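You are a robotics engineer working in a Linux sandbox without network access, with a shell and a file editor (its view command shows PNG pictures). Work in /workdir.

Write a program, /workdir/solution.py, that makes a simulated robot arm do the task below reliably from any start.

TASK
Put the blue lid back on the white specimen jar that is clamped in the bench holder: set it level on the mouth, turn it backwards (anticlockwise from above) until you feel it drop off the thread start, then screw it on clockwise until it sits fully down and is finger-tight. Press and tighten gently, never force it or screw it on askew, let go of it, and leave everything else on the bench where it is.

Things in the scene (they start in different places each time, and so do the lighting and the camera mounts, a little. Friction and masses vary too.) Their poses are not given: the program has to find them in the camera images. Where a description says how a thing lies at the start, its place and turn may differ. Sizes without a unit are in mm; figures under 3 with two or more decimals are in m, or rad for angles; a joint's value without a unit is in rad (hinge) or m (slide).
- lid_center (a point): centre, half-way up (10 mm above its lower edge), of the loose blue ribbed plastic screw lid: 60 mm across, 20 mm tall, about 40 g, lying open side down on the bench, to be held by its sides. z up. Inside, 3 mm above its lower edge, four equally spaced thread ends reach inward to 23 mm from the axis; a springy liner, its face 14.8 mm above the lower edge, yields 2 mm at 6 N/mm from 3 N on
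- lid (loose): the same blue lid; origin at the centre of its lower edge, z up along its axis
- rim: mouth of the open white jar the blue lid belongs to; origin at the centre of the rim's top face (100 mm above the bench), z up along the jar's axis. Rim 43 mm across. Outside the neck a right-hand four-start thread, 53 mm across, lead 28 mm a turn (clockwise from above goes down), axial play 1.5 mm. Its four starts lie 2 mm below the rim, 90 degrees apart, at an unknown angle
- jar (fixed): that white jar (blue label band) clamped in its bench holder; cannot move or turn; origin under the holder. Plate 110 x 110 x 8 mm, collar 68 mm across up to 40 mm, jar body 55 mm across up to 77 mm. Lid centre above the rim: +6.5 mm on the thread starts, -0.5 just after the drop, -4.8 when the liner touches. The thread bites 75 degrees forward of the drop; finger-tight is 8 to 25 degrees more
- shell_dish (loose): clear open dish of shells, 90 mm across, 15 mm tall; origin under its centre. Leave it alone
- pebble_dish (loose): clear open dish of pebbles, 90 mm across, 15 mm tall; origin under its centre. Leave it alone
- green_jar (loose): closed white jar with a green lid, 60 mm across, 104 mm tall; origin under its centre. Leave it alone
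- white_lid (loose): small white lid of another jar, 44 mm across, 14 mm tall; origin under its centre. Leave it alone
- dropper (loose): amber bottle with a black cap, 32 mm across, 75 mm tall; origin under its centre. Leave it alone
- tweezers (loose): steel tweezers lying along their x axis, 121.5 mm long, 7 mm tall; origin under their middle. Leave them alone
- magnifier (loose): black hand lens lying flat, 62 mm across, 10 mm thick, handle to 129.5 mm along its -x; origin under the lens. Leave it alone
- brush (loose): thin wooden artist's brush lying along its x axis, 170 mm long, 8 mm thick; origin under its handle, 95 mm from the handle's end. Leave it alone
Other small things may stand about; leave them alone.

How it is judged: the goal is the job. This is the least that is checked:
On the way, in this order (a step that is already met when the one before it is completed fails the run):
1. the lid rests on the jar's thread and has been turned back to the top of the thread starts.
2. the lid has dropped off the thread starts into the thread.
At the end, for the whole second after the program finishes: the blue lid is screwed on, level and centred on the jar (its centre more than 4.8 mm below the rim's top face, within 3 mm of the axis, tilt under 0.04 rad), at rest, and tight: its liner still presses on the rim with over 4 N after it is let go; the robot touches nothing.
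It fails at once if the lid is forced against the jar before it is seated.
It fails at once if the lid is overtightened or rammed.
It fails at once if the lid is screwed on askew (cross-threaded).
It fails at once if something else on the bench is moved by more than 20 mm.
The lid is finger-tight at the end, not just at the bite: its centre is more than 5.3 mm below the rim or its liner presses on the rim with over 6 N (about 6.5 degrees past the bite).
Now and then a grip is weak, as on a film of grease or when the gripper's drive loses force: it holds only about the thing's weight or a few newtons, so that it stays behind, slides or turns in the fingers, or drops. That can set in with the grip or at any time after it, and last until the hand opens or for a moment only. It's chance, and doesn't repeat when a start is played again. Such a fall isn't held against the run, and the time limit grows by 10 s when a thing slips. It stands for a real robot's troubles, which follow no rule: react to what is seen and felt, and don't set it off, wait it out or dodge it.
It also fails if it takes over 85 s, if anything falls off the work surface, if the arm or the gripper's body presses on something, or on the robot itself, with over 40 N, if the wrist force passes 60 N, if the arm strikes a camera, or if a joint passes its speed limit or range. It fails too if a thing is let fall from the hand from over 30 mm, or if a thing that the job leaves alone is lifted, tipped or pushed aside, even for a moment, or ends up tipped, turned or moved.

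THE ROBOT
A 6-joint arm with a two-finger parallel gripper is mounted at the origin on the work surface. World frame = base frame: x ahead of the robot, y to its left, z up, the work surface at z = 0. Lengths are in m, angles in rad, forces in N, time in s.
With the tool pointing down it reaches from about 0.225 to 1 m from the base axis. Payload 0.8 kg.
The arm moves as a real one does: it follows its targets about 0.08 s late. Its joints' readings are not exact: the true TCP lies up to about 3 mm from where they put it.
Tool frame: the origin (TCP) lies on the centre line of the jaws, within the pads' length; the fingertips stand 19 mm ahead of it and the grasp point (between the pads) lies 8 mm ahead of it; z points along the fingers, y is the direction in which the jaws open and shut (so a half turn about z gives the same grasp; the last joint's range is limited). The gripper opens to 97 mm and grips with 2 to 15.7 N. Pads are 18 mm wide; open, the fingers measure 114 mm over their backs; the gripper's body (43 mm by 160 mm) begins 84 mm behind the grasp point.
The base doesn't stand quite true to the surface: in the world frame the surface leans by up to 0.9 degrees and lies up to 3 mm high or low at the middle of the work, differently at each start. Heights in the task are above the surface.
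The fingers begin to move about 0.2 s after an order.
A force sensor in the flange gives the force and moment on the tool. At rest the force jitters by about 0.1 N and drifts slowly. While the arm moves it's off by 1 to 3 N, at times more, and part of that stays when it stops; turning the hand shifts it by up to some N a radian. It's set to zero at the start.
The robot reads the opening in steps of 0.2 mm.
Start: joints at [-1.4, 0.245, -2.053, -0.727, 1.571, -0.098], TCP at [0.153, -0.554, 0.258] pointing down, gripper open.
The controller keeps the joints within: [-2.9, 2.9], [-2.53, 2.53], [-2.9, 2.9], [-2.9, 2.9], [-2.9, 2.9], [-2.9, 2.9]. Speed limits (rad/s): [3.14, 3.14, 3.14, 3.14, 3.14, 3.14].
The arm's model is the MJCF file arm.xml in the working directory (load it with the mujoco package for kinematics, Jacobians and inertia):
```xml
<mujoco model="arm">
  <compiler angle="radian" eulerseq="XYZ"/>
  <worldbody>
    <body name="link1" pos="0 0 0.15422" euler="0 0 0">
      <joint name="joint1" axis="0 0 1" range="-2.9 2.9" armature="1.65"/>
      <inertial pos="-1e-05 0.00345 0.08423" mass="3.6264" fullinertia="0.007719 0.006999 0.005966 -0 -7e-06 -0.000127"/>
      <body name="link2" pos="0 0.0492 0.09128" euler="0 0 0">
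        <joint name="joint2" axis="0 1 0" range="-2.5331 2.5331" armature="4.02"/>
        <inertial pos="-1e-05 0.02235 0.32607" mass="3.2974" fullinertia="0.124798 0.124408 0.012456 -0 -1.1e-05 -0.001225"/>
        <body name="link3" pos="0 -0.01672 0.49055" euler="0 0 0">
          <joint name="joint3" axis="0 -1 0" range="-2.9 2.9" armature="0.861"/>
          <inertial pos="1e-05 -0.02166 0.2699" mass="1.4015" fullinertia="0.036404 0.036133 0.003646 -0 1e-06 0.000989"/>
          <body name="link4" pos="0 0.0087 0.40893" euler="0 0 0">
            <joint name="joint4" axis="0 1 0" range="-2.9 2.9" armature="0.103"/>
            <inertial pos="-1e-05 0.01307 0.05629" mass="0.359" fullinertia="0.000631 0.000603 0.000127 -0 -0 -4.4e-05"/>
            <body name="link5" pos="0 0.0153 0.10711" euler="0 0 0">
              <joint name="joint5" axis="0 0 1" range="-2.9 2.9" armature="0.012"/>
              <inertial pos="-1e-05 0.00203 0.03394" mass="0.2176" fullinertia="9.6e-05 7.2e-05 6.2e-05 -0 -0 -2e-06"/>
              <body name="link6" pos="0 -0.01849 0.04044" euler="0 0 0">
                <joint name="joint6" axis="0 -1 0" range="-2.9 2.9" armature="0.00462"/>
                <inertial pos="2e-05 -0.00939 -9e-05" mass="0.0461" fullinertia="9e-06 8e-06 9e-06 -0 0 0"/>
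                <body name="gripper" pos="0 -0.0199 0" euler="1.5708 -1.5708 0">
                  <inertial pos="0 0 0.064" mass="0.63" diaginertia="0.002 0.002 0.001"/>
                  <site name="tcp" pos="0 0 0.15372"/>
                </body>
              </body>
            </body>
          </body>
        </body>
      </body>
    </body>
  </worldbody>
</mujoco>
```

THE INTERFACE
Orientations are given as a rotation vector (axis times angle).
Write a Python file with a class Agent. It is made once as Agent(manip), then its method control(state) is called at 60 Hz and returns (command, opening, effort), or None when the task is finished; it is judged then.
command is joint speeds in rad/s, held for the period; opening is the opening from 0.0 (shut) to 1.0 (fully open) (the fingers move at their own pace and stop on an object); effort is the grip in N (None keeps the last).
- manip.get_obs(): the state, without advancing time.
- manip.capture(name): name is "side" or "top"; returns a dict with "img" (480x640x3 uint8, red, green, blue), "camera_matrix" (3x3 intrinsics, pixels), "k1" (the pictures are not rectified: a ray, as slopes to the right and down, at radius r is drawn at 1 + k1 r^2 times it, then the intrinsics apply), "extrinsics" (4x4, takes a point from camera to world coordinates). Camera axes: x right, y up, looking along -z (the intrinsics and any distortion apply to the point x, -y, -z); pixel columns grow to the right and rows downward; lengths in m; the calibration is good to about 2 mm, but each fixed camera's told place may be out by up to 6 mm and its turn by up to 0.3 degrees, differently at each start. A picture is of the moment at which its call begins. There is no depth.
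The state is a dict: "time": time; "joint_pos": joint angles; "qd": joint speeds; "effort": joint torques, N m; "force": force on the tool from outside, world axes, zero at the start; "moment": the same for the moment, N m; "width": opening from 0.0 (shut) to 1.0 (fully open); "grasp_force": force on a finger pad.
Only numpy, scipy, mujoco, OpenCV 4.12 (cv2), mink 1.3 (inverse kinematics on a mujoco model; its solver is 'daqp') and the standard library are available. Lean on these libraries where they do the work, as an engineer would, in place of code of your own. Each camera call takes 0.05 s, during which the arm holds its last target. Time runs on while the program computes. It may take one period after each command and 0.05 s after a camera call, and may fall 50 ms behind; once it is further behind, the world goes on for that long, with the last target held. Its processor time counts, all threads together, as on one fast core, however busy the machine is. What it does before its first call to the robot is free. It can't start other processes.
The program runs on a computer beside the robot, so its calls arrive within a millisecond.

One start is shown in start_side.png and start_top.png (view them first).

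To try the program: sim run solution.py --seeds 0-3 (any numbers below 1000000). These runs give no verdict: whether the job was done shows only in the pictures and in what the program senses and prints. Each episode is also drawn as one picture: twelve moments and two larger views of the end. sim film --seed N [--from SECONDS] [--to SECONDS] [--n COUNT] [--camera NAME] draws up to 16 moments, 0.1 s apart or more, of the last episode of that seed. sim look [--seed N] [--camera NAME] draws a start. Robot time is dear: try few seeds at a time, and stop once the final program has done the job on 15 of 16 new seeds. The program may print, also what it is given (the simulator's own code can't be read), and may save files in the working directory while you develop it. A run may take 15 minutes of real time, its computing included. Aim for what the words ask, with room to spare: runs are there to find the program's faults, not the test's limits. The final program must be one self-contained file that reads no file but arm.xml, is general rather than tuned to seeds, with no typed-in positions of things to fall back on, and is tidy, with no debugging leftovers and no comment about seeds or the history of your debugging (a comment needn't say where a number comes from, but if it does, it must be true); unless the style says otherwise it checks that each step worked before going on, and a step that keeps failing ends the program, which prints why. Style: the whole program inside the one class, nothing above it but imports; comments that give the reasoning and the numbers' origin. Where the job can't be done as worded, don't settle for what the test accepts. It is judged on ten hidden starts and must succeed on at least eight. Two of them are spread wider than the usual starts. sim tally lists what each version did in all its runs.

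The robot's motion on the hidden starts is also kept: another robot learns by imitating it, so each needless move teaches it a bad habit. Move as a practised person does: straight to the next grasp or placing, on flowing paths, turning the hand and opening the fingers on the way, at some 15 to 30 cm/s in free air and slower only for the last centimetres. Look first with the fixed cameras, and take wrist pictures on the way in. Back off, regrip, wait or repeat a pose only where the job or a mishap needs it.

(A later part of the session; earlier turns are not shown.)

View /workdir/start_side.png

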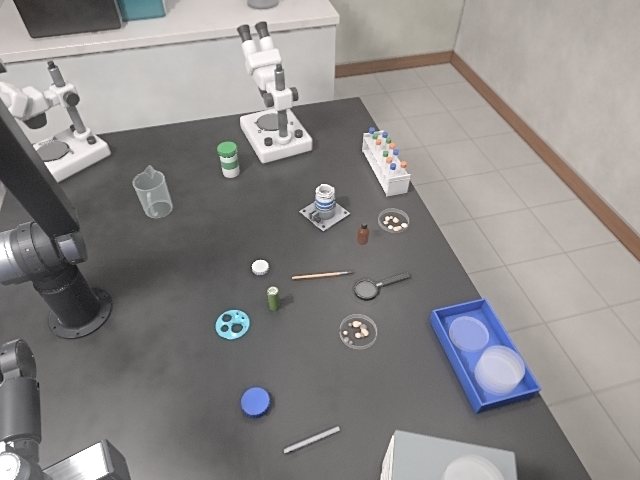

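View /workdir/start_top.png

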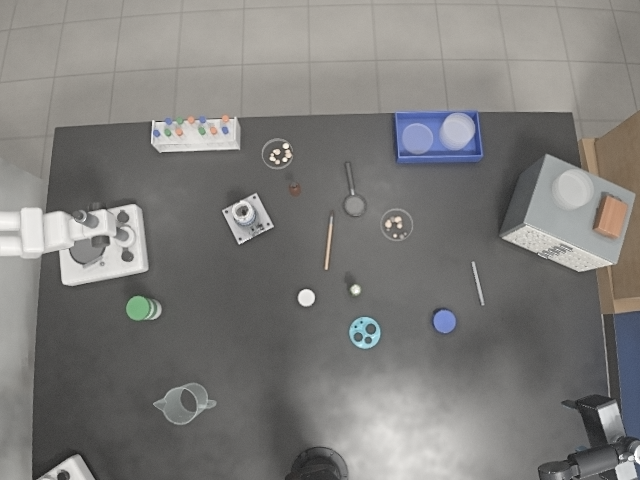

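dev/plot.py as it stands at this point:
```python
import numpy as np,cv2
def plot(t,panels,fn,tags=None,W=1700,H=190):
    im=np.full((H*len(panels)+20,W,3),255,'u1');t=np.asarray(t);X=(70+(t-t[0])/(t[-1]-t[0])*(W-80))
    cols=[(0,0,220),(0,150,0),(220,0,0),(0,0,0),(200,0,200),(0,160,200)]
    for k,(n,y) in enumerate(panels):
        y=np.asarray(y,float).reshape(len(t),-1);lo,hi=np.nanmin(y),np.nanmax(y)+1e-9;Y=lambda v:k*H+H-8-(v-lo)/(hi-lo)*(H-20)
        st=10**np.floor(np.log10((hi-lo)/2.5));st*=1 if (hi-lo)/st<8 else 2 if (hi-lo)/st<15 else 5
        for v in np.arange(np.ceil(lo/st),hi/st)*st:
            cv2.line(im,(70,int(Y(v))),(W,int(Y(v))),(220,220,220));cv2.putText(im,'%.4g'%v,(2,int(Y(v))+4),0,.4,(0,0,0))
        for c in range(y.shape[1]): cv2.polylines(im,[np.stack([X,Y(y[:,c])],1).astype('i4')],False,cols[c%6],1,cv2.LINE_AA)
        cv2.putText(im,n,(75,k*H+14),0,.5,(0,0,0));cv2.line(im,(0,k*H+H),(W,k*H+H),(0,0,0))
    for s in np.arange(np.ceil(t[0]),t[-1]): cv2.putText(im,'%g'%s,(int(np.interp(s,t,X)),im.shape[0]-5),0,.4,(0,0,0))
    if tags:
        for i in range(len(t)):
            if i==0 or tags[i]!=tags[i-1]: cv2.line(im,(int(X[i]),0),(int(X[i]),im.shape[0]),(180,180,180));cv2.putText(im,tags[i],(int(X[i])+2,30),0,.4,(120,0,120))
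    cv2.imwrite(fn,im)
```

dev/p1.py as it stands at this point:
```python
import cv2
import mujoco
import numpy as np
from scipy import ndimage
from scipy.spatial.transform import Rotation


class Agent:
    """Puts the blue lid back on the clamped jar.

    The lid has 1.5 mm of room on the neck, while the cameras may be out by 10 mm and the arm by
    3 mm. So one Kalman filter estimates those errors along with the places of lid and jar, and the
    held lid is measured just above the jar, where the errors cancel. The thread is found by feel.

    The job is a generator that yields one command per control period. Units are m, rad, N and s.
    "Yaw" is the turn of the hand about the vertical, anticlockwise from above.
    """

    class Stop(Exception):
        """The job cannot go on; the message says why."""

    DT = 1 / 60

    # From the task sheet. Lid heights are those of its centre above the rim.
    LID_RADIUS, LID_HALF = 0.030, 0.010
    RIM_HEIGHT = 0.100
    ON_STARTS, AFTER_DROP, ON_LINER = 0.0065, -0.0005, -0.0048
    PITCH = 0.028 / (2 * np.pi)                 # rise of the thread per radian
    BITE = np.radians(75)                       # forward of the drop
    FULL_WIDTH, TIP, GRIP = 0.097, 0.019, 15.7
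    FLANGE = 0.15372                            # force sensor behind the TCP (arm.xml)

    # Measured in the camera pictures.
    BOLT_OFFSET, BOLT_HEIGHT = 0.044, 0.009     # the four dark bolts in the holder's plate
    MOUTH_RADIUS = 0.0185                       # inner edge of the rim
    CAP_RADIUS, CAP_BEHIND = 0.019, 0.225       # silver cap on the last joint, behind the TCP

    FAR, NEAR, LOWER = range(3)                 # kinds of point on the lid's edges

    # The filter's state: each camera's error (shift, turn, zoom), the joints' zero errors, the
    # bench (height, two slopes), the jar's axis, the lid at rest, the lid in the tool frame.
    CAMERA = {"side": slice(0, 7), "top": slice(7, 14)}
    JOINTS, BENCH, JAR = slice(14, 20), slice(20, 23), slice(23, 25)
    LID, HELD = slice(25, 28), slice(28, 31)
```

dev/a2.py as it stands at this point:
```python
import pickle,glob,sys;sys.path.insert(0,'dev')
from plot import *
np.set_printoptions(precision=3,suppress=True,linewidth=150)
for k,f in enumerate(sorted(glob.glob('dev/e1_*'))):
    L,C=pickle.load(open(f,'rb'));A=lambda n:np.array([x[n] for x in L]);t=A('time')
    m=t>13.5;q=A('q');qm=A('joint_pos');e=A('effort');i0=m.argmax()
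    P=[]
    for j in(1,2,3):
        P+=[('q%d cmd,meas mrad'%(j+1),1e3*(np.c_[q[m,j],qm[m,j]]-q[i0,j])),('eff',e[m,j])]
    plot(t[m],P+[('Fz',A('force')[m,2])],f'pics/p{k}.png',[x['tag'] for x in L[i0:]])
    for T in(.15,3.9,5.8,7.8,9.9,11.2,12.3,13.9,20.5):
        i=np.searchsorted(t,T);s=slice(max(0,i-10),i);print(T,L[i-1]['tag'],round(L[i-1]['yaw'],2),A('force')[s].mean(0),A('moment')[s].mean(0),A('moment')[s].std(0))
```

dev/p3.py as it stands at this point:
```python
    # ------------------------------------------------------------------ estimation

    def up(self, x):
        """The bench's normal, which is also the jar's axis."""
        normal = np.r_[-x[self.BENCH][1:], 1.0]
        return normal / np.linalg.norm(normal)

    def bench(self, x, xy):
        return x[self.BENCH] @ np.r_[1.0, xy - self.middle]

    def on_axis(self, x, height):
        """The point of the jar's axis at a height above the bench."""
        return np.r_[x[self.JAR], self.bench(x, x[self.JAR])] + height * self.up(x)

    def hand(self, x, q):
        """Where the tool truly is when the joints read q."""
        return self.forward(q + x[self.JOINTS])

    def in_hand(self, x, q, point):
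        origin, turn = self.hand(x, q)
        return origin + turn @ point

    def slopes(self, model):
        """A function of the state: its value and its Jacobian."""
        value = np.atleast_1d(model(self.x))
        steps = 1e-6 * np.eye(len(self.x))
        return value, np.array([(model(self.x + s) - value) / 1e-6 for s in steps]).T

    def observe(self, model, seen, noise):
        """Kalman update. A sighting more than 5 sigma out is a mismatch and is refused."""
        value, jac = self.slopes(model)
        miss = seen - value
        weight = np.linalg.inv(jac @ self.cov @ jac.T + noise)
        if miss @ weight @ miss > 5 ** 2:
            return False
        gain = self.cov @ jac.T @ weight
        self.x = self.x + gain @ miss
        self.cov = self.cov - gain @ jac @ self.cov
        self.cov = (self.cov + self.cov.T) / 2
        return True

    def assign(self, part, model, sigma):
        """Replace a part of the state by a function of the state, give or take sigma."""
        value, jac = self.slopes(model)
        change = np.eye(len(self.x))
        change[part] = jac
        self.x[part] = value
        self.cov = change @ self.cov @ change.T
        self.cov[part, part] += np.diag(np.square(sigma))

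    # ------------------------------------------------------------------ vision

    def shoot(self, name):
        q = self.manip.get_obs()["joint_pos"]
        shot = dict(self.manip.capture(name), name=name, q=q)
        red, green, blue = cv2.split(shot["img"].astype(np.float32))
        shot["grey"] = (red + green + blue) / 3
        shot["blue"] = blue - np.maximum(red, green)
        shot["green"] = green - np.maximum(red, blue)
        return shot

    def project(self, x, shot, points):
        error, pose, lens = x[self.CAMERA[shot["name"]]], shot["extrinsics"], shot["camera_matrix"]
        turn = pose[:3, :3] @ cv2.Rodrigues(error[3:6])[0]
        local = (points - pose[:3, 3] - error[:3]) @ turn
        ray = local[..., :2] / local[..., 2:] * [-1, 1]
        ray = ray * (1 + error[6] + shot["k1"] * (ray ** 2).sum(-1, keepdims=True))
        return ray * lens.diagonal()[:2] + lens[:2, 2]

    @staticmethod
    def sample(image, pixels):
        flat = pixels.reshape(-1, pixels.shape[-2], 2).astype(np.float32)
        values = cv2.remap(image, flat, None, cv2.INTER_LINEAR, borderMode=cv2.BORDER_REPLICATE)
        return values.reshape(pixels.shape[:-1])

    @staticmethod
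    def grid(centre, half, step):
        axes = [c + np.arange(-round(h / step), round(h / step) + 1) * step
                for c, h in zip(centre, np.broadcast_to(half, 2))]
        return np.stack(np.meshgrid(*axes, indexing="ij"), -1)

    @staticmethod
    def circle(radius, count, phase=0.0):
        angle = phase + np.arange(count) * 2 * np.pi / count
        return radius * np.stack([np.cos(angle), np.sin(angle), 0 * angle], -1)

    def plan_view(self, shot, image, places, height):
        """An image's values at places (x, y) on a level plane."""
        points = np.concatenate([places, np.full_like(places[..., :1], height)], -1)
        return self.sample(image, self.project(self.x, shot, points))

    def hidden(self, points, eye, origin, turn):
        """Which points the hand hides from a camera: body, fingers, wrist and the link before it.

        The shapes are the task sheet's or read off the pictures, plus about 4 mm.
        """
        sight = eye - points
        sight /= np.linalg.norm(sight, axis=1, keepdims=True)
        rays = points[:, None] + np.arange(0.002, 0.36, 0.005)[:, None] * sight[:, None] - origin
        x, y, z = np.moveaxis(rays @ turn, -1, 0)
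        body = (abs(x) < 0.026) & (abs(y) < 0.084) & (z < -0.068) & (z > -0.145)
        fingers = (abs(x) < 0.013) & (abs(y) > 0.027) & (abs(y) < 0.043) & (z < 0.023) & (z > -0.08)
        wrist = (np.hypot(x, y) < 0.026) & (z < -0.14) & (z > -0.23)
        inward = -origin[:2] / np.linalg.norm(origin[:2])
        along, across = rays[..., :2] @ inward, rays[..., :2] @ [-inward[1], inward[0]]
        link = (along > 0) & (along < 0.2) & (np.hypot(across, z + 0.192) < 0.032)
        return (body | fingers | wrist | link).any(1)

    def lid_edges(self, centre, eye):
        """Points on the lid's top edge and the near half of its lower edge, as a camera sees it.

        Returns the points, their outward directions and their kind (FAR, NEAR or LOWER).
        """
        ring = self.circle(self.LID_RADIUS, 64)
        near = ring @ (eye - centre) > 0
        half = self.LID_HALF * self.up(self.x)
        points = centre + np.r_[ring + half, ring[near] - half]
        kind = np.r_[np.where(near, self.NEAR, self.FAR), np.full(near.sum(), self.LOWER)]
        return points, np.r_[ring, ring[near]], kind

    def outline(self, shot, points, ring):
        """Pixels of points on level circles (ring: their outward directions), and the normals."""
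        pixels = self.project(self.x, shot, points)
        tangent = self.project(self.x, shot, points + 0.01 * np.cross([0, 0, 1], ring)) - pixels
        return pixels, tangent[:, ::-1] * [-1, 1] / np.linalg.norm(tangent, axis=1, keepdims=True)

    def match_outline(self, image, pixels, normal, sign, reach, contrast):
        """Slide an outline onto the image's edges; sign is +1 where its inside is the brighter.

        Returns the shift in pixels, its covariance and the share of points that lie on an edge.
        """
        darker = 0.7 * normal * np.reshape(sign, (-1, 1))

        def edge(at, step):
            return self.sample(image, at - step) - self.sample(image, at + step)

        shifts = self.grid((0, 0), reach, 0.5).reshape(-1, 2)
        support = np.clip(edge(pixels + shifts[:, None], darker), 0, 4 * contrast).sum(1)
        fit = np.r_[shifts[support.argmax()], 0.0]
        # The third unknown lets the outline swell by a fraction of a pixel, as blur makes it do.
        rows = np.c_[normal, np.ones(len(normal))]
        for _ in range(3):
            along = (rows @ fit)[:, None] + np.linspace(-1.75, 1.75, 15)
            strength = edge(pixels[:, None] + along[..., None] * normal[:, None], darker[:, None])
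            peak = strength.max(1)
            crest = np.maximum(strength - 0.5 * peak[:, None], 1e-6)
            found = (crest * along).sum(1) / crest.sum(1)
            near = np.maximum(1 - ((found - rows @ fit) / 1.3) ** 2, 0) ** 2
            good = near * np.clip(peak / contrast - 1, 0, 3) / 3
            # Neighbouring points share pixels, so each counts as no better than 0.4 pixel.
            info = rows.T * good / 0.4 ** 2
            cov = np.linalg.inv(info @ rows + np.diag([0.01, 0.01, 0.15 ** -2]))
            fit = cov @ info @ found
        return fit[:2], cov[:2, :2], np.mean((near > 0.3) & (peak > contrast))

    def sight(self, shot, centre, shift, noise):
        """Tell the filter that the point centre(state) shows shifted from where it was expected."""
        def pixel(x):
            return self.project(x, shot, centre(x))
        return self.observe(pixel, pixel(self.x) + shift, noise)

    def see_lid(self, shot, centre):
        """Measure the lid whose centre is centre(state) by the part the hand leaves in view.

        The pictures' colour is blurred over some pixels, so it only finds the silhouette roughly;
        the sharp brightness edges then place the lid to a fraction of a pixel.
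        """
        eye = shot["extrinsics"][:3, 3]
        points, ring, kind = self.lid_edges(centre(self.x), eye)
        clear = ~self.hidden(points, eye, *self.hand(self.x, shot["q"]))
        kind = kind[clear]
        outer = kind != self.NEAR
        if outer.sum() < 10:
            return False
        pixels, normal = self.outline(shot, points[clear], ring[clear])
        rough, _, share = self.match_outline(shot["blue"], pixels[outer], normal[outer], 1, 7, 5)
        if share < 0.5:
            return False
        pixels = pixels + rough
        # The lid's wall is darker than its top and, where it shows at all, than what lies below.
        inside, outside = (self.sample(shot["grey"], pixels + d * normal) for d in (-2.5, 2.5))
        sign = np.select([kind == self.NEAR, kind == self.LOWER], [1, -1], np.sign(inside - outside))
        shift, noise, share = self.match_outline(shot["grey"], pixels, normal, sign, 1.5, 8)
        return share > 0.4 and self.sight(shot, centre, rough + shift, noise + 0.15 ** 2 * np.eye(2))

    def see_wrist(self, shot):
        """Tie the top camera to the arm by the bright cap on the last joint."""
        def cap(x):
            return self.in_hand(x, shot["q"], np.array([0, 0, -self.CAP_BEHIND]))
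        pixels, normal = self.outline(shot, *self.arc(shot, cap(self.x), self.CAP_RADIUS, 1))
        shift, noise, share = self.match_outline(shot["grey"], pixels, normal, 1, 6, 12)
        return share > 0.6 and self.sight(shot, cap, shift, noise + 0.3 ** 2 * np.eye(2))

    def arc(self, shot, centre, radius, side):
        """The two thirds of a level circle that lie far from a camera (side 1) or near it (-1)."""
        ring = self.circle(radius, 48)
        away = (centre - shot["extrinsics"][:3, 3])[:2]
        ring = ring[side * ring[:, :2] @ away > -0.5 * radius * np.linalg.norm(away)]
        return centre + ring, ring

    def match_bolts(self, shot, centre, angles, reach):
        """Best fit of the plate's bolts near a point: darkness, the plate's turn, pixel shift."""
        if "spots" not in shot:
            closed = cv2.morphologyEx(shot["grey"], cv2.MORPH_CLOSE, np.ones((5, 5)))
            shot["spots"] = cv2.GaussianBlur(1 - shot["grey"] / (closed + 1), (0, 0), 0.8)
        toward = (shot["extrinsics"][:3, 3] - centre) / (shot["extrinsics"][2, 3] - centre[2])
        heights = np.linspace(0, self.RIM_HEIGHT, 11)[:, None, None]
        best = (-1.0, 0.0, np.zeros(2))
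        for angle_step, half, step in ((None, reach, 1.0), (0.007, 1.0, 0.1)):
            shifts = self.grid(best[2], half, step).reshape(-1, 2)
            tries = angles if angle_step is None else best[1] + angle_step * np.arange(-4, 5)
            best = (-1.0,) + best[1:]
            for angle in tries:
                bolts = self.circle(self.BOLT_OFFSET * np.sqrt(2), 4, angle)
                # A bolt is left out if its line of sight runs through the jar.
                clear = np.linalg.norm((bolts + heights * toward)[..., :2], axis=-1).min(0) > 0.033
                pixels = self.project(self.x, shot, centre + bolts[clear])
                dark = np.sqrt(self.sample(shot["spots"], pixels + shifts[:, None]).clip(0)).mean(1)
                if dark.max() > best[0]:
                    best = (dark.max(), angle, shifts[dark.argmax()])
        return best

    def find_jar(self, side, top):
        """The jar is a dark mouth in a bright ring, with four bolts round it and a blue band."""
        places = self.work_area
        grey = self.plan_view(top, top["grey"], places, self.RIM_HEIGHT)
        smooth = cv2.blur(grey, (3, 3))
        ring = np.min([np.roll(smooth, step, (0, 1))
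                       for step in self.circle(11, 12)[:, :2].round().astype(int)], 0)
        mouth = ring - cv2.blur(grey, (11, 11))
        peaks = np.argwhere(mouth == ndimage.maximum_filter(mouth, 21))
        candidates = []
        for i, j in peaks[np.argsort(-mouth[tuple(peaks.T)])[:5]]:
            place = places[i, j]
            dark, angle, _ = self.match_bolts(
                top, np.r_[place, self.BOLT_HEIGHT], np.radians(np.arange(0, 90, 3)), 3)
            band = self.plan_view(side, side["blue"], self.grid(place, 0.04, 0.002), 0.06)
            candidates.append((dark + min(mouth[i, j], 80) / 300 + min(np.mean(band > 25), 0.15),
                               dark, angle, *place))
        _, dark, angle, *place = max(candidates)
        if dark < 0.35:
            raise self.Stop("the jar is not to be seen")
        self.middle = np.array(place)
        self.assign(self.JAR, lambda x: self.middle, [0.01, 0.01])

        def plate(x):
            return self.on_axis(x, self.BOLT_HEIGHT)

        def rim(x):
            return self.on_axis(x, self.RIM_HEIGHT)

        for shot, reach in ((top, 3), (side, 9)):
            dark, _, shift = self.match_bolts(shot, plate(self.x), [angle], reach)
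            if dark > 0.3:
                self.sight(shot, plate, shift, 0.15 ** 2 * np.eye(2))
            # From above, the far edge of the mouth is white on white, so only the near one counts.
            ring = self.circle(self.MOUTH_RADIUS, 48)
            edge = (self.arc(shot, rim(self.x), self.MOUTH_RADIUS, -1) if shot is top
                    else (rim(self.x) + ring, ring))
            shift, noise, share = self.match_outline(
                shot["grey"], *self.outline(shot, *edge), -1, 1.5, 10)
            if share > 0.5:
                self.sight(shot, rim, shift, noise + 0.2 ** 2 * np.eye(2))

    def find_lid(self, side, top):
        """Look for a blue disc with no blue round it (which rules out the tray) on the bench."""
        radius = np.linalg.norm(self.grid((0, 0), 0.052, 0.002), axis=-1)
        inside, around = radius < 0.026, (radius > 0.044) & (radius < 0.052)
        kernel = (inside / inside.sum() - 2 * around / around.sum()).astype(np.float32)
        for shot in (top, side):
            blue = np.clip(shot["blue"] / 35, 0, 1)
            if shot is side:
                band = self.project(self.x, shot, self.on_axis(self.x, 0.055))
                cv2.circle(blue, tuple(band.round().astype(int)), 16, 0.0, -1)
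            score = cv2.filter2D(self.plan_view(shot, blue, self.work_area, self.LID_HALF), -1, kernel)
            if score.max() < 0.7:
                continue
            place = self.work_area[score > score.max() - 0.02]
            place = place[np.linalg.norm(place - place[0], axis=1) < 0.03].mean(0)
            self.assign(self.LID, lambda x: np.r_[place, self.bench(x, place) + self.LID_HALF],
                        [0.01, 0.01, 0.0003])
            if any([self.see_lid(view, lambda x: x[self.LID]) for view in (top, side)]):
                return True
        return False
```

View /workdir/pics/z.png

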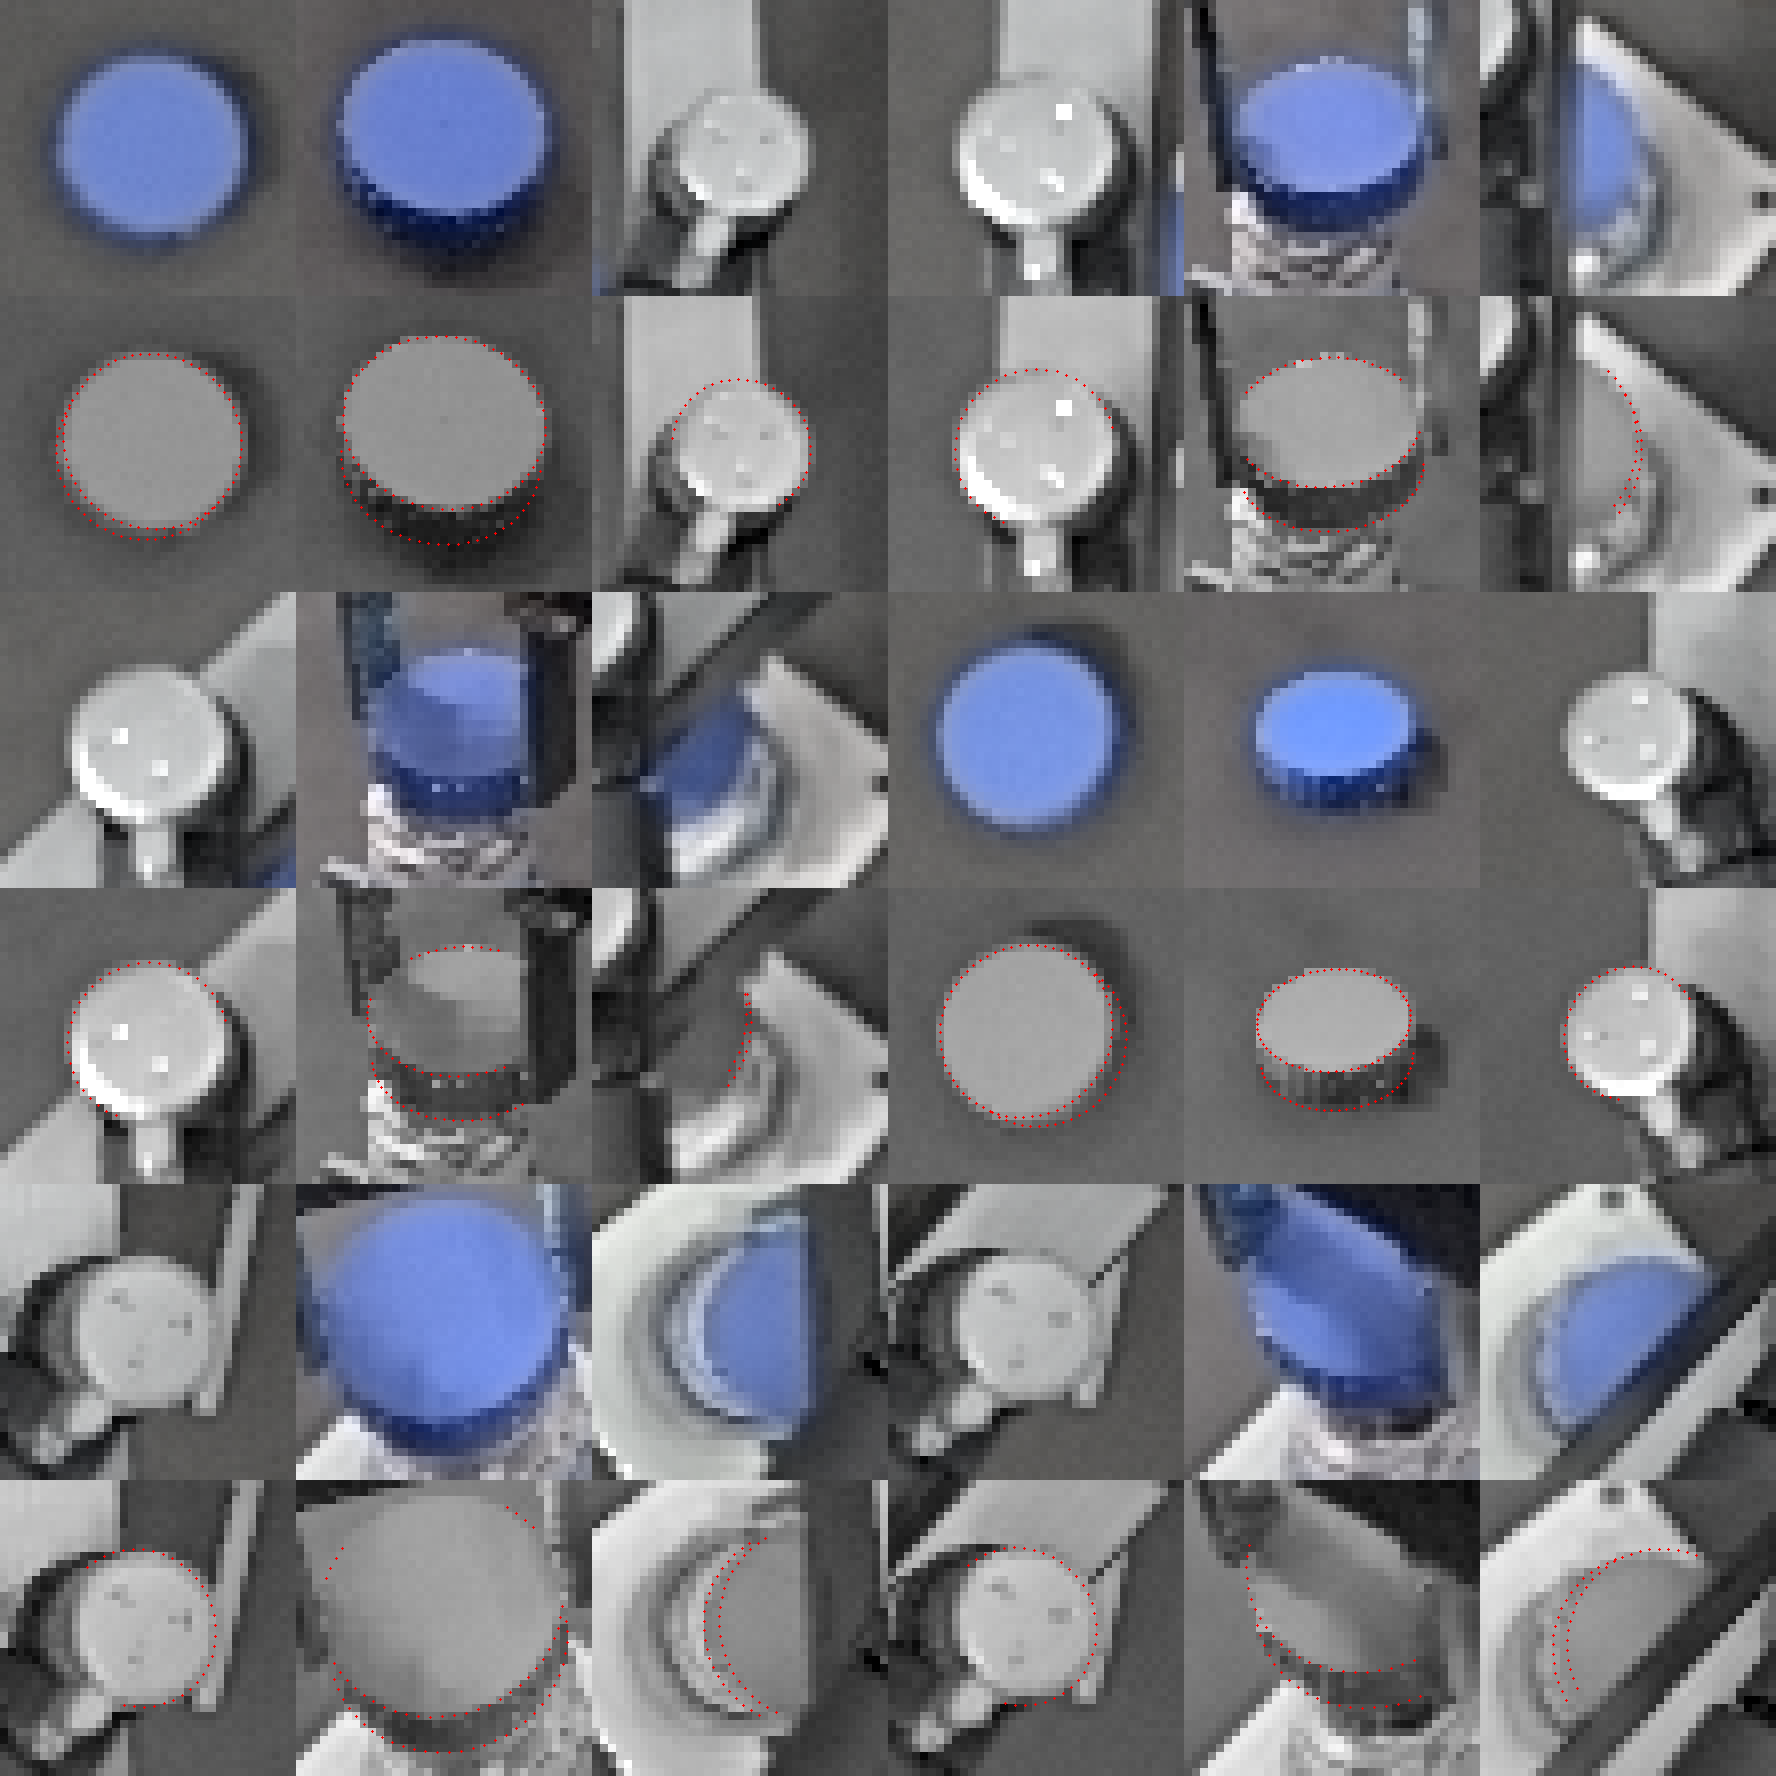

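```bash
cd /workdir; sed -i 's|shot\["grey"\] = (red + green + blue) / 3|shot["grey"] = 0.299 * red + 0.587 * green + 0.114 * blue|' dev/p3.py
python - <<'E'
p=open('dev/p1.py').read()
p=p.replace("CAP_BEHIND = 0.019,","CAP_BEHIND = 0.0185,")
p=p.replace("    # The filter's state","""    # Fitted to the joint torques of slow moves: dry friction (N m) and servo stiffness (N m/rad)
    # of the four big joints. The two small ones follow well enough unaided.
    FRICTION = np.array([4.5, 10.0, 3.5, 0.85, 0.0, 0.0])
    STIFFNESS = np.array([1200.0, 1850.0, 730.0, 370.0, 1.0, 1.0])

    # Choices.
    FAST, SLOW, TURN = 0.28, 0.07, 1.5          # speeds: free air, last centimetres, yaw
    OPEN = 0.076                                # 8 mm of room each side of the lid
    HOLD = 0.012                                # lid centre ahead of the TCP: tips 3 mm off the bench
    HOVER = 0.024                               # lid height for the look above the jar
    PRESS = 3.0                                 # well above the sensor's 0.5 N error in slow moves
    TIGHT = np.radians(16)                      # past the bite: the middle of 8 to 25 degrees

    # The filter's state""")
open('dev/p1.py','w').write(p)
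E
cat > dev/p2.py <<'E'
    def __init__(self, manip):
        cv2.setNumThreads(1)
        self.manip = manip
        self.model = mujoco.MjModel.from_xml_path("arm.xml")
        self.data = mujoco.MjData(self.model)

        # Standard deviations: about half of the limits on the task sheet.
        camera = [0.003] * 3 + [0.0025] * 3 + [0.002]
        self.x = np.zeros(31)
        self.cov = np.diag(np.square(2 * camera + [0.0015] * 6 + [0.003, 0.007, 0.007] + [0.0] * 8))
        self.middle = np.zeros(2)               # pivot of the bench's lean; set to the jar's place
        self.work_area = self.grid((0.52, 0.0), (0.34, 0.56), 0.002)

        self.history = []                       # every state so far
        self.unloaded = []                      # (yaw, wrench) with the hand still and free
        self.opening = self.FULL_WIDTH
        self.lean = np.zeros(3)                 # the hand's lean, a rotation vector
        self.trim, self.boost = np.zeros(6), np.zeros(6)
        self.boosts = [np.zeros(6)] * 4
        self.job = self.run()

    def control(self, state):
        self.history.append(state)
        try:
            return next(self.job), self.opening / self.FULL_WIDTH, self.GRIP
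        except StopIteration:
            return None
        except self.Stop as reason:
            print(f"Stopped: {reason}.")
            return None

    # ------------------------------------------------------------------ the job

    def run(self):
        self.sent = self.history[-1]["joint_pos"].copy()
        self.goals = [self.sent.copy()] * 6
        origin, turn = self.forward(self.sent)
        self.pose = np.r_[origin, np.arctan2(turn[1, 0], turn[0, 0])]
        self.unloaded.append((self.pose[3], np.zeros(6)))

        side, top = self.shoot("side"), self.shoot("top")
        self.find_jar(side, top)
        if not self.find_lid(side, top):
            raise self.Stop("the lid is not to be seen")
        self.jar_yaw = self.choose_jar_yaw(side, top)
        yield from self.pick(top)
        yield from self.carry()
        yield from self.turn_back()
        yield from self.screw_on()
        yield from self.let_go()
        yield from self.glide([(self.pose + [0, 0, 0.07, 0], self.FAST)])

    def wrist_angle(self, place, yaw):
        """The last joint's angle for a hand pointing down at a place."""
        return self.inverse(np.r_[place[:2], 0.1, yaw], self.goals[-1], 8)[5]

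    def choose_jar_yaw(self, side, top):
        """The yaw at which both cameras see most of the lid above the jar.

        The last joint must have room for 120 degrees back, and for 100 forward from a drop that
        comes after only 20.
        """
        centre = self.on_axis(self.x, self.RIM_HEIGHT + self.HOVER)
        bearing = np.arctan2(centre[1], centre[0])
        origin = centre + [0, 0, self.HOLD]

        def view(yaw):
            seen = 0.0
            for shot in (side, top):
                eye = shot["extrinsics"][:3, 3]
                points, _, _ = self.lid_edges(centre, eye)
                seen += np.sqrt(np.mean(~self.hidden(points, eye, origin, self.facing(yaw))))
            return seen

        # The last joint reads about bearing - yaw - 0.1.
        return max(bearing - 0.1 - np.linspace(-0.6, 1.3, 14), key=view)

    def choose_grasp_yaw(self, top):
        """The yaw that keeps the fingers and the hand's body furthest from the lid's neighbours."""
        lid = self.x[self.LID]
        places = self.grid(lid[:2], 0.15, 0.002)
        offset = places - lid[:2]
        grey = self.plan_view(top, top["grey"], places, lid[2])
        edges = cv2.Canny(grey.astype(np.uint8), 35, 70) > 0
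        edges &= np.linalg.norm(offset, axis=-1) > 0.042
        tall = self.plan_view(top, top["green"], places, self.RIM_HEIGHT) > 25
        tall |= np.linalg.norm(places - self.x[self.JAR], axis=-1) < 0.03

        def room(mask, yaw, half_x, half_y):
            local = abs(offset[mask] @ self.facing(yaw)[:2, :2])
            gaps = np.linalg.norm(np.maximum(local - [half_x, half_y], 0), axis=1)
            return gaps.min(initial=1.0)

        def merit(yaw):
            # The sensor's offset can only be learnt if the hand has turned by 0.5 rad or so.
            spread = np.ptp([yaw, self.jar_yaw] + [y for y, _ in self.unloaded])
            turning = abs(yaw - self.pose[3]) + abs(yaw - self.jar_yaw)
            return (min(room(edges, yaw, 0.009, self.OPEN / 2 + 0.009), 0.018)
                    + 2 * min(room(tall, yaw, 0.022, 0.08), 0.025)
                    + 0.15 * min(room(edges, yaw, 0.022, 0.08), 0.02)
                    + 0.012 * min(spread, 0.5) - 0.001 * turning)

        return max(np.arctan2(lid[1], lid[0]) - 0.1 - np.linspace(-2.5, 2.5, 51), key=merit)

    def pick(self, top):
        """Go to the lid, correct the aim just above it, and grip it by its sides."""
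        yaw = self.choose_grasp_yaw(top)
        above = self.aim(self.x[self.LID] + [0, 0, 0.05], yaw)
        self.opening = self.OPEN
        yield from self.glide(self.route(above, 0.19))
        self.see_wrist(self.shoot("top"))

        goal = self.aim(self.x[self.LID] + [0, 0, self.HOLD], yaw)
        yield from self.glide([(goal + [0, 0, 0.015, 0], self.SLOW), (goal, self.SLOW / 2)])
        yield from self.close()
        q = self.history[-1]["joint_pos"]

        def held(x):
            origin, turn = self.hand(x, q)
            return turn.T @ (x[self.LID] - origin) * [1, 0, 1]     # the jaws centre it along y

        self.assign(self.HELD, held, [0.0005, 0.0003, 0.0005])

    def close(self):
        self.opening = 0.0
        yield from self.wait(0.25)
        self.unloaded.append((self.pose[3], self.wrench(8)))
        for _ in range(60):
            yield self.drive(self.pose)
            if np.ptp([s["width"] for s in self.history[-5:]]) < 0.003 and self.width() < 0.066:
                return

    def let_go(self):
        self.opening = self.OPEN
        while self.width() < 0.068:
            yield self.drive(self.pose)

    def carry(self):
        """Bring the lid above the jar and measure it there."""
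        hover = self.lid_pose(self.HOVER, self.jar_yaw)
        yield from self.glide(self.route(hover, 0.165))
        yield from self.wait(0.1)
        side, top = self.shoot("side"), self.shoot("top")
        self.see_wrist(top)
        self.see_lid(side, lambda x: self.in_hand(x, side["q"], x[self.HELD]))
        self.unloaded.append((self.pose[3], self.wrench(4)))

    def lid_pose(self, height, yaw):
        """The hand's pose that puts the held lid on the jar's axis, at a height above the rim."""
        centre = self.on_axis(self.x, self.RIM_HEIGHT + height)
        return self.aim(centre - self.facing(yaw) @ self.x[self.HELD], yaw)

    def turn_back(self):
        yield from self.glide([(self.lid_pose(0.013, self.pose[3]), 0.03)], 0.35, fine=True)
        self.begin_feeling()
        rate, sink, pressed = 0.0, 0.0, False
        low = peak = None
        while True:
            height, yaw, press, _ = self.feel()
            pressed = press > (1.0 if pressed else 1.6)
            if pressed:
                if peak is not None and height < peak[0] - 0.004:
                    if peak[0] - low[0] > 0.0015:
                        self.drop_yaw = peak[1]
                        return
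                    low = peak = None
                if low is None or height < low[0]:
                    low = peak = (height, yaw)
                if height > peak[0] - 0.0004:
                    peak = (max(height, peak[0]), yaw)
                rate, sink = min(rate + 3.0 * self.DT, 0.75), 0.0
            else:
                rate = max(rate - 6.0 * self.DT, 0.0)
                falling = peak is not None and 0.0005 < peak[0] - height < 0.0045
                sink = min(sink + 0.05 * self.DT, 0.013 if falling else 0.006)
            if height < -0.006 or self.history[-1]["joint_pos"][5] < -2.8:
                raise self.Stop("no drop")
            lift = self.PITCH * rate + 0.0008 * (press - self.PRESS) if pressed else -sink
            yield self.turn_lid(rate, lift)

    def screw_on(self):
        rate = 0.0
        while True:
            height, yaw, press, torque = self.feel()
            turned = self.drop_yaw - yaw
            if turned > self.BITE + self.TIGHT - 0.03:
                break
            rate += np.clip((0.75 if turned < 0.9 else 0.35) - rate, -2 * self.DT, 3 * self.DT)
            free = 0.96 < turned + 0.08 * rate < self.BITE
            yield self.turn_lid(-rate, (0 if free else -self.PITCH * rate) + 0.0008 * (press - 2.0))
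        yield from self.wait(0.1)

    # ------------------------------------------------------------------ feeling

    def width(self):
        return self.history[-1]["width"] * self.FULL_WIDTH

    def wrench(self, count):
        """Force and moment, averaged over the last periods."""
        return np.mean([np.r_[s["force"], s["moment"]] for s in self.history[-count:]], 0)

    def begin_feeling(self):
        """Zero the sensor and take the jar's axis as the line for the lid to turn about.

        The sideways moment's offset turns with the hand, so as a complex number it is a constant
        plus b exp(i yaw); b is fitted to the readings taken with the hand free.
        """
        yaws, wrenches = (np.array(column) for column in zip(*self.unloaded))
        turns = np.exp(1j * yaws) - np.exp(1j * yaws).mean()
        moments = wrenches[:, 3] + 1j * wrenches[:, 4]
        self.spin = np.vdot(turns, moments) / (np.vdot(turns, turns).real + 0.002)
        self.zero, self.zero_yaw = self.wrench(12), self.pose[3]
        self.rim = self.aim(self.on_axis(self.x, self.RIM_HEIGHT), self.pose[3])[:3]
        self.centre = self.pose[:3] + self.facing(self.pose[3]) @ self.x[self.HELD]

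    def feel(self):
        """The lid's height, the hand's yaw, the press on the jar and the torque against screwing."""
        origin, turn = self.forward(self.history[-1]["joint_pos"])
        yaw = self.pose[3] + np.angle((turn[0, 0] + 1j * turn[1, 0]) * np.exp(-1j * self.pose[3]))
        load = self.wrench(3) - self.zero
        # The moments are quieter than the sideways forces, so those are worked out from them.
        moment = load[3] + 1j * load[4] - self.spin * (np.exp(1j * yaw) - np.exp(1j * self.zero_yaw))
        self.push = np.array([-moment.imag, moment.real]) / (self.FLANGE + self.x[self.HELD][2])
        return (origin + turn @ self.x[self.HELD] - self.rim)[2], yaw, load[2], load[5]

    def turn_lid(self, rate, lift):
        """One period of turning the lid about its own axis, yielding to any sideways push."""
        size = np.linalg.norm(self.push)
        give = 0.001 * self.push * np.clip(size - 0.8, 0, 3) / max(size, 1e-6)
        self.centre += self.DT * (np.r_[give, 0.0] + np.clip(lift, -0.015, 0.015) * self.up(self.x))
        yaw = self.pose[3] + rate * self.DT
        return self.drive(np.r_[self.centre - self.facing(yaw) @ self.x[self.HELD], yaw], fine=True)

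    # ------------------------------------------------------------------ moving

    def forward(self, q):
        self.data.qpos[:] = q
        mujoco.mj_kinematics(self.model, self.data)
        return self.data.site_xpos[0].copy(), self.data.site_xmat[0].reshape(3, 3).copy()

    def jacobian(self):
        """The TCP's Jacobian at the joints last given to forward()."""
        jac = np.zeros((6, 6))
        mujoco.mj_comPos(self.model, self.data)
        mujoco.mj_jacSite(self.model, self.data, jac[:3], jac[3:], 0)
        return jac

    def facing(self, yaw):
        """The tool's axes when it points at the bench."""
        c, s = np.cos(yaw), np.sin(yaw)
        return cv2.Rodrigues(self.lean)[0] @ np.array([[c, s, 0], [s, -c, 0], [0, 0, -1]])

    def inverse(self, pose, q, rounds):
        """Joints for a pose (x, y, z, yaw), by Newton steps from q."""
        for _ in range(rounds):
            origin, turn = self.forward(q)
            twist = Rotation.from_matrix(self.facing(pose[3]) @ turn.T).as_rotvec()
            step = np.linalg.solve(self.jacobian(), np.r_[pose[:3] - origin, twist])
            q = q + step / max(1.0, 2 * abs(step).max())
        return q

    def aim(self, point, yaw):
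        """The pose to command so that the TCP truly comes to a point."""
        q = self.inverse(np.r_[point, yaw], self.goals[-1], 12)
        return np.r_[2 * point - self.hand(self.x, q)[0], yaw]

    def drive(self, pose, fine=False):
        """The joint speeds that take the servos' targets to a pose in one period."""
        state = self.history[-1]
        self.pose = pose
        self.lean += 0.05 * (np.cross([0, 0, 1], self.up(self.x)) - self.lean)
        goal = self.inverse(pose, self.goals[-1], 2)
        self.goals = self.goals[1:] + [goal]

        # The servos' targets began a little off the readings; learn that while a joint is at rest.
        late = self.goals[0] - state["joint_pos"]
        resting = (abs(goal - self.goals[0]) < 0.002) & (abs(late) < 0.0015)
        self.trim += 1.5 * self.DT * late * resting

        # A reversing joint sticks until its servo has wound up twice the dry friction, which takes
        # up to a second. So lead its target by the torque still missing (less what is already on
        # its way), and let that fade at the 4/s at which the servo's own integral takes over.
        self.boost = self.boost * (1 - 4 * self.DT)
        if fine:
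            self.forward(state["joint_pos"])
            load = self.jacobian()[2] * (self.wrench(2)[2] - self.unloaded[-1][1][2])
            weight = np.zeros(6)
            mujoco.mj_comVel(self.model, self.data)
            mujoco.mj_rne(self.model, self.data, 0, weight)
            torque = state["effort"] - weight + load + self.STIFFNESS * sum(self.boosts[-3:])
            error = goal - state["joint_pos"]
            way = np.sign(error) * (abs(error) > 0.0003)
            missing = np.maximum(0.85 * self.FRICTION - way * torque, 0) * (self.FRICTION > 0)
            step = 0.5 * way * missing / self.STIFFNESS
        else:
            step = np.zeros(6)
        self.boosts = self.boosts[1:] + [step]
        self.boost = np.clip(self.boost + step, -0.012, 0.012)

        speeds = np.clip((goal + self.trim + self.boost - self.sent) / self.DT, -2.6, 2.6)
        self.sent += speeds * self.DT
        return speeds

    def wait(self, seconds):
        for _ in range(round(seconds / self.DT)):
            yield self.drive(self.pose)

    def route(self, goal, height):
        """Legs that lead up to a safe height, across with the hand turning, and down to a goal."""
        start = np.r_[self.pose[:2], max(self.pose[2], height), self.pose[3]]
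        end = np.r_[goal[:2], height, goal[3]]
        middle = (start + end) / 2
        middle[:2] *= max(1.0, 0.36 / np.linalg.norm(middle[:2]))   # keep clear of the base
        return [(pose, self.FAST) for pose in (start, middle, end)] + [(goal, 0.2)]

    def glide(self, legs, blend=0.6, fine=False):
        """Follow straight legs, given as (pose, speed), in one motion with rounded corners."""
        poses, times = [self.pose], [0.0]
        for pose, speed in legs:
            move = pose - poses[-1]
            times.append(times[-1] + max(np.linalg.norm(move[:3]) / speed, abs(move[3]) / self.TURN))
            poses.append(pose)
        window = np.hanning(round(blend / self.DT))
        ticks = np.arange(-blend, times[-1] + blend + self.DT, self.DT)
        path = [np.convolve(np.interp(ticks, times, column), window / window.sum(), "valid")
                for column in np.transpose(poses)]
        for pose in np.transpose(path)[2:]:
            yield self.drive(pose, fine)

E
cat > dev/wrap.py <<'E'

import pickle as _pk, time as _tm
_Base=Agent
class Agent(_Base):
    def __init__(s,m):
        super().__init__(m);s._log=[];s._shots=[];s._f=None
    def shoot(s,n):
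        r=super().shoot(n);s._shots.append(dict({k:r[k] for k in('img','camera_matrix','k1','extrinsics','name','q')},t=s.history[-1]['time'],tag=s._tag(),x=s.x.copy(),cov=s.cov.copy(),middle=s.middle));return r
    def _tag(s):
        g=s.job;n=[]
        while g is not None and hasattr(g,'gi_code'):
            n.append(g.gi_code.co_name);g=g.gi_yieldfrom
        return '/'.join(n[1:])
    def feel(s):
        s._f=super().feel();return s._f
    def control(s,st):
        s._f=None;r=super().control(st)
        s._log.append(dict(st,tag=s._tag(),pose=s.pose.copy(),goal=s.goals[-1],sent=s.sent.copy(),trim=s.trim.copy(),feel=s._f or (np.nan,)*4,push=getattr(s,'push',np.zeros(2)).copy(),
            off=(s.centre-s.rim if hasattr(s,'rim') else np.zeros(3)),pm=s.forward(st['joint_pos'])[0],held=s.x[s.HELD].copy()))
        if r is None:
            s.shoot('side');s.shoot('top')
            fn='dev/logs/r_%d.pkl'%(_tm.time()*1000)
            _pk.dump(dict(log=s._log,shots=s._shots,x=s.x,cov=s.cov,middle=s.middle,drop=getattr(s,'drop_yaw',None)),open(fn,'wb'));print('LOG',fn,'held',np.round(s.x[s.HELD]*1e3,1),'bench',np.round(s.x[s.BENCH]*1e3,1))
        return r
E
mkdir -p dev/logs
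cat > dev/go.sh <<'E'
cd /workdir; cat dev/p1.py dev/p2.py dev/p3.py | sed -e :a -e '/^\n*$/{$d;N;ba' -e '}' > solution.py; cat solution.py dev/wrap.py > dev/logged.py
sim run dev/logged.py --seeds $1 | tee dev/last.txt
python - <<'P'
import re,os
t=open('dev/last.txt').read()
for b in re.split(r'(?m)^seed ',t)[1:]:
    m=re.search(r'LOG (\S+)',b)
    if m: os.rename(m.group(1),'dev/logs/s%s.pkl'%re.match(r'\d+',b).group(0))
P
E
cat > dev/show.py <<'E'
import pickle,sys;sys.path.insert(0,'dev')
from plot import *
for k,s in enumerate(sys.argv[1:]):
    L=pickle.load(open(f'dev/logs/s{s}.pkl','rb'))['log'];i=[n for n,x in enumerate(L) if np.isfinite(x['feel'][0])];L=L[i[0]:i[-1]+1]
    A=lambda n:np.array([x[n] for x in L]);F=A('feel');F=np.array([np.interp(A('time'),A('time')[np.isfinite(c)],c[np.isfinite(c)]) for c in F.T]).T
    plot(A('time'),[('h',1e3*np.c_[F[:,0],A('off')[:,2]]),('yaw',np.degrees(F[:,1]-F[0,1])),('press',F[:,2]),('torque',F[:,3]),('push',A('push')),('off xy ref, meas',1e3*np.c_[A('off')[:,:2],(A('off')+A('pm')-A('pose')[:,:3])[:,:2]]),('qerr',1e3*(A('goal')-A('joint_pos'))[:,:4])],f'pics/p{k}.png',[x['tag'] for x in L],W=1400,H=150)
E
bash dev/go.sh 0-1; python dev/show.py 0 1
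```

```text
seed 0: stopped at 5.35 s: the force at the wrist passed 60 N (5.35 s, 0.05 s of it while the program computed)
  peaks (forces smoothed over 0.04 s; joint_speed as a share of its limit): {'wrist_N': 60.7, 'joint_speed': 0.21}
seed 1: stopped at 21.66 s: the force at the wrist passed 60 N (21.66 s, 0.09 s of it while the program computed)
  peaks (forces smoothed over 0.04 s; joint_speed as a share of its limit): {'wrist_N': 60.06, 'joint_speed': 0.26}
seed 0 drawn, picture: /workdir/pics/film_16_0.png
seed 1 drawn, picture: /workdir/pics/film_16_1.png
2 run
Traceback (most recent call last):
  File "/workdir/dev/show.py", line 4, in <module>
    L=pickle.load(open(f'dev/logs/s{s}.pkl','rb'))['log'];i=[n for n,x in enumerate(L) if np.isfinite(x['feel'][0])];L=L[i[0]:i[-1]+1]
                  ~~~~^^^^^^^^^^^^^^^^^^^^^^^^^^^
FileNotFoundError: [Errno 2] No such file or directory: 'dev/logs/s0.pkl'
```

View /workdir/pics/film_16_0.png

View /workdir/pics/film_16_1.png

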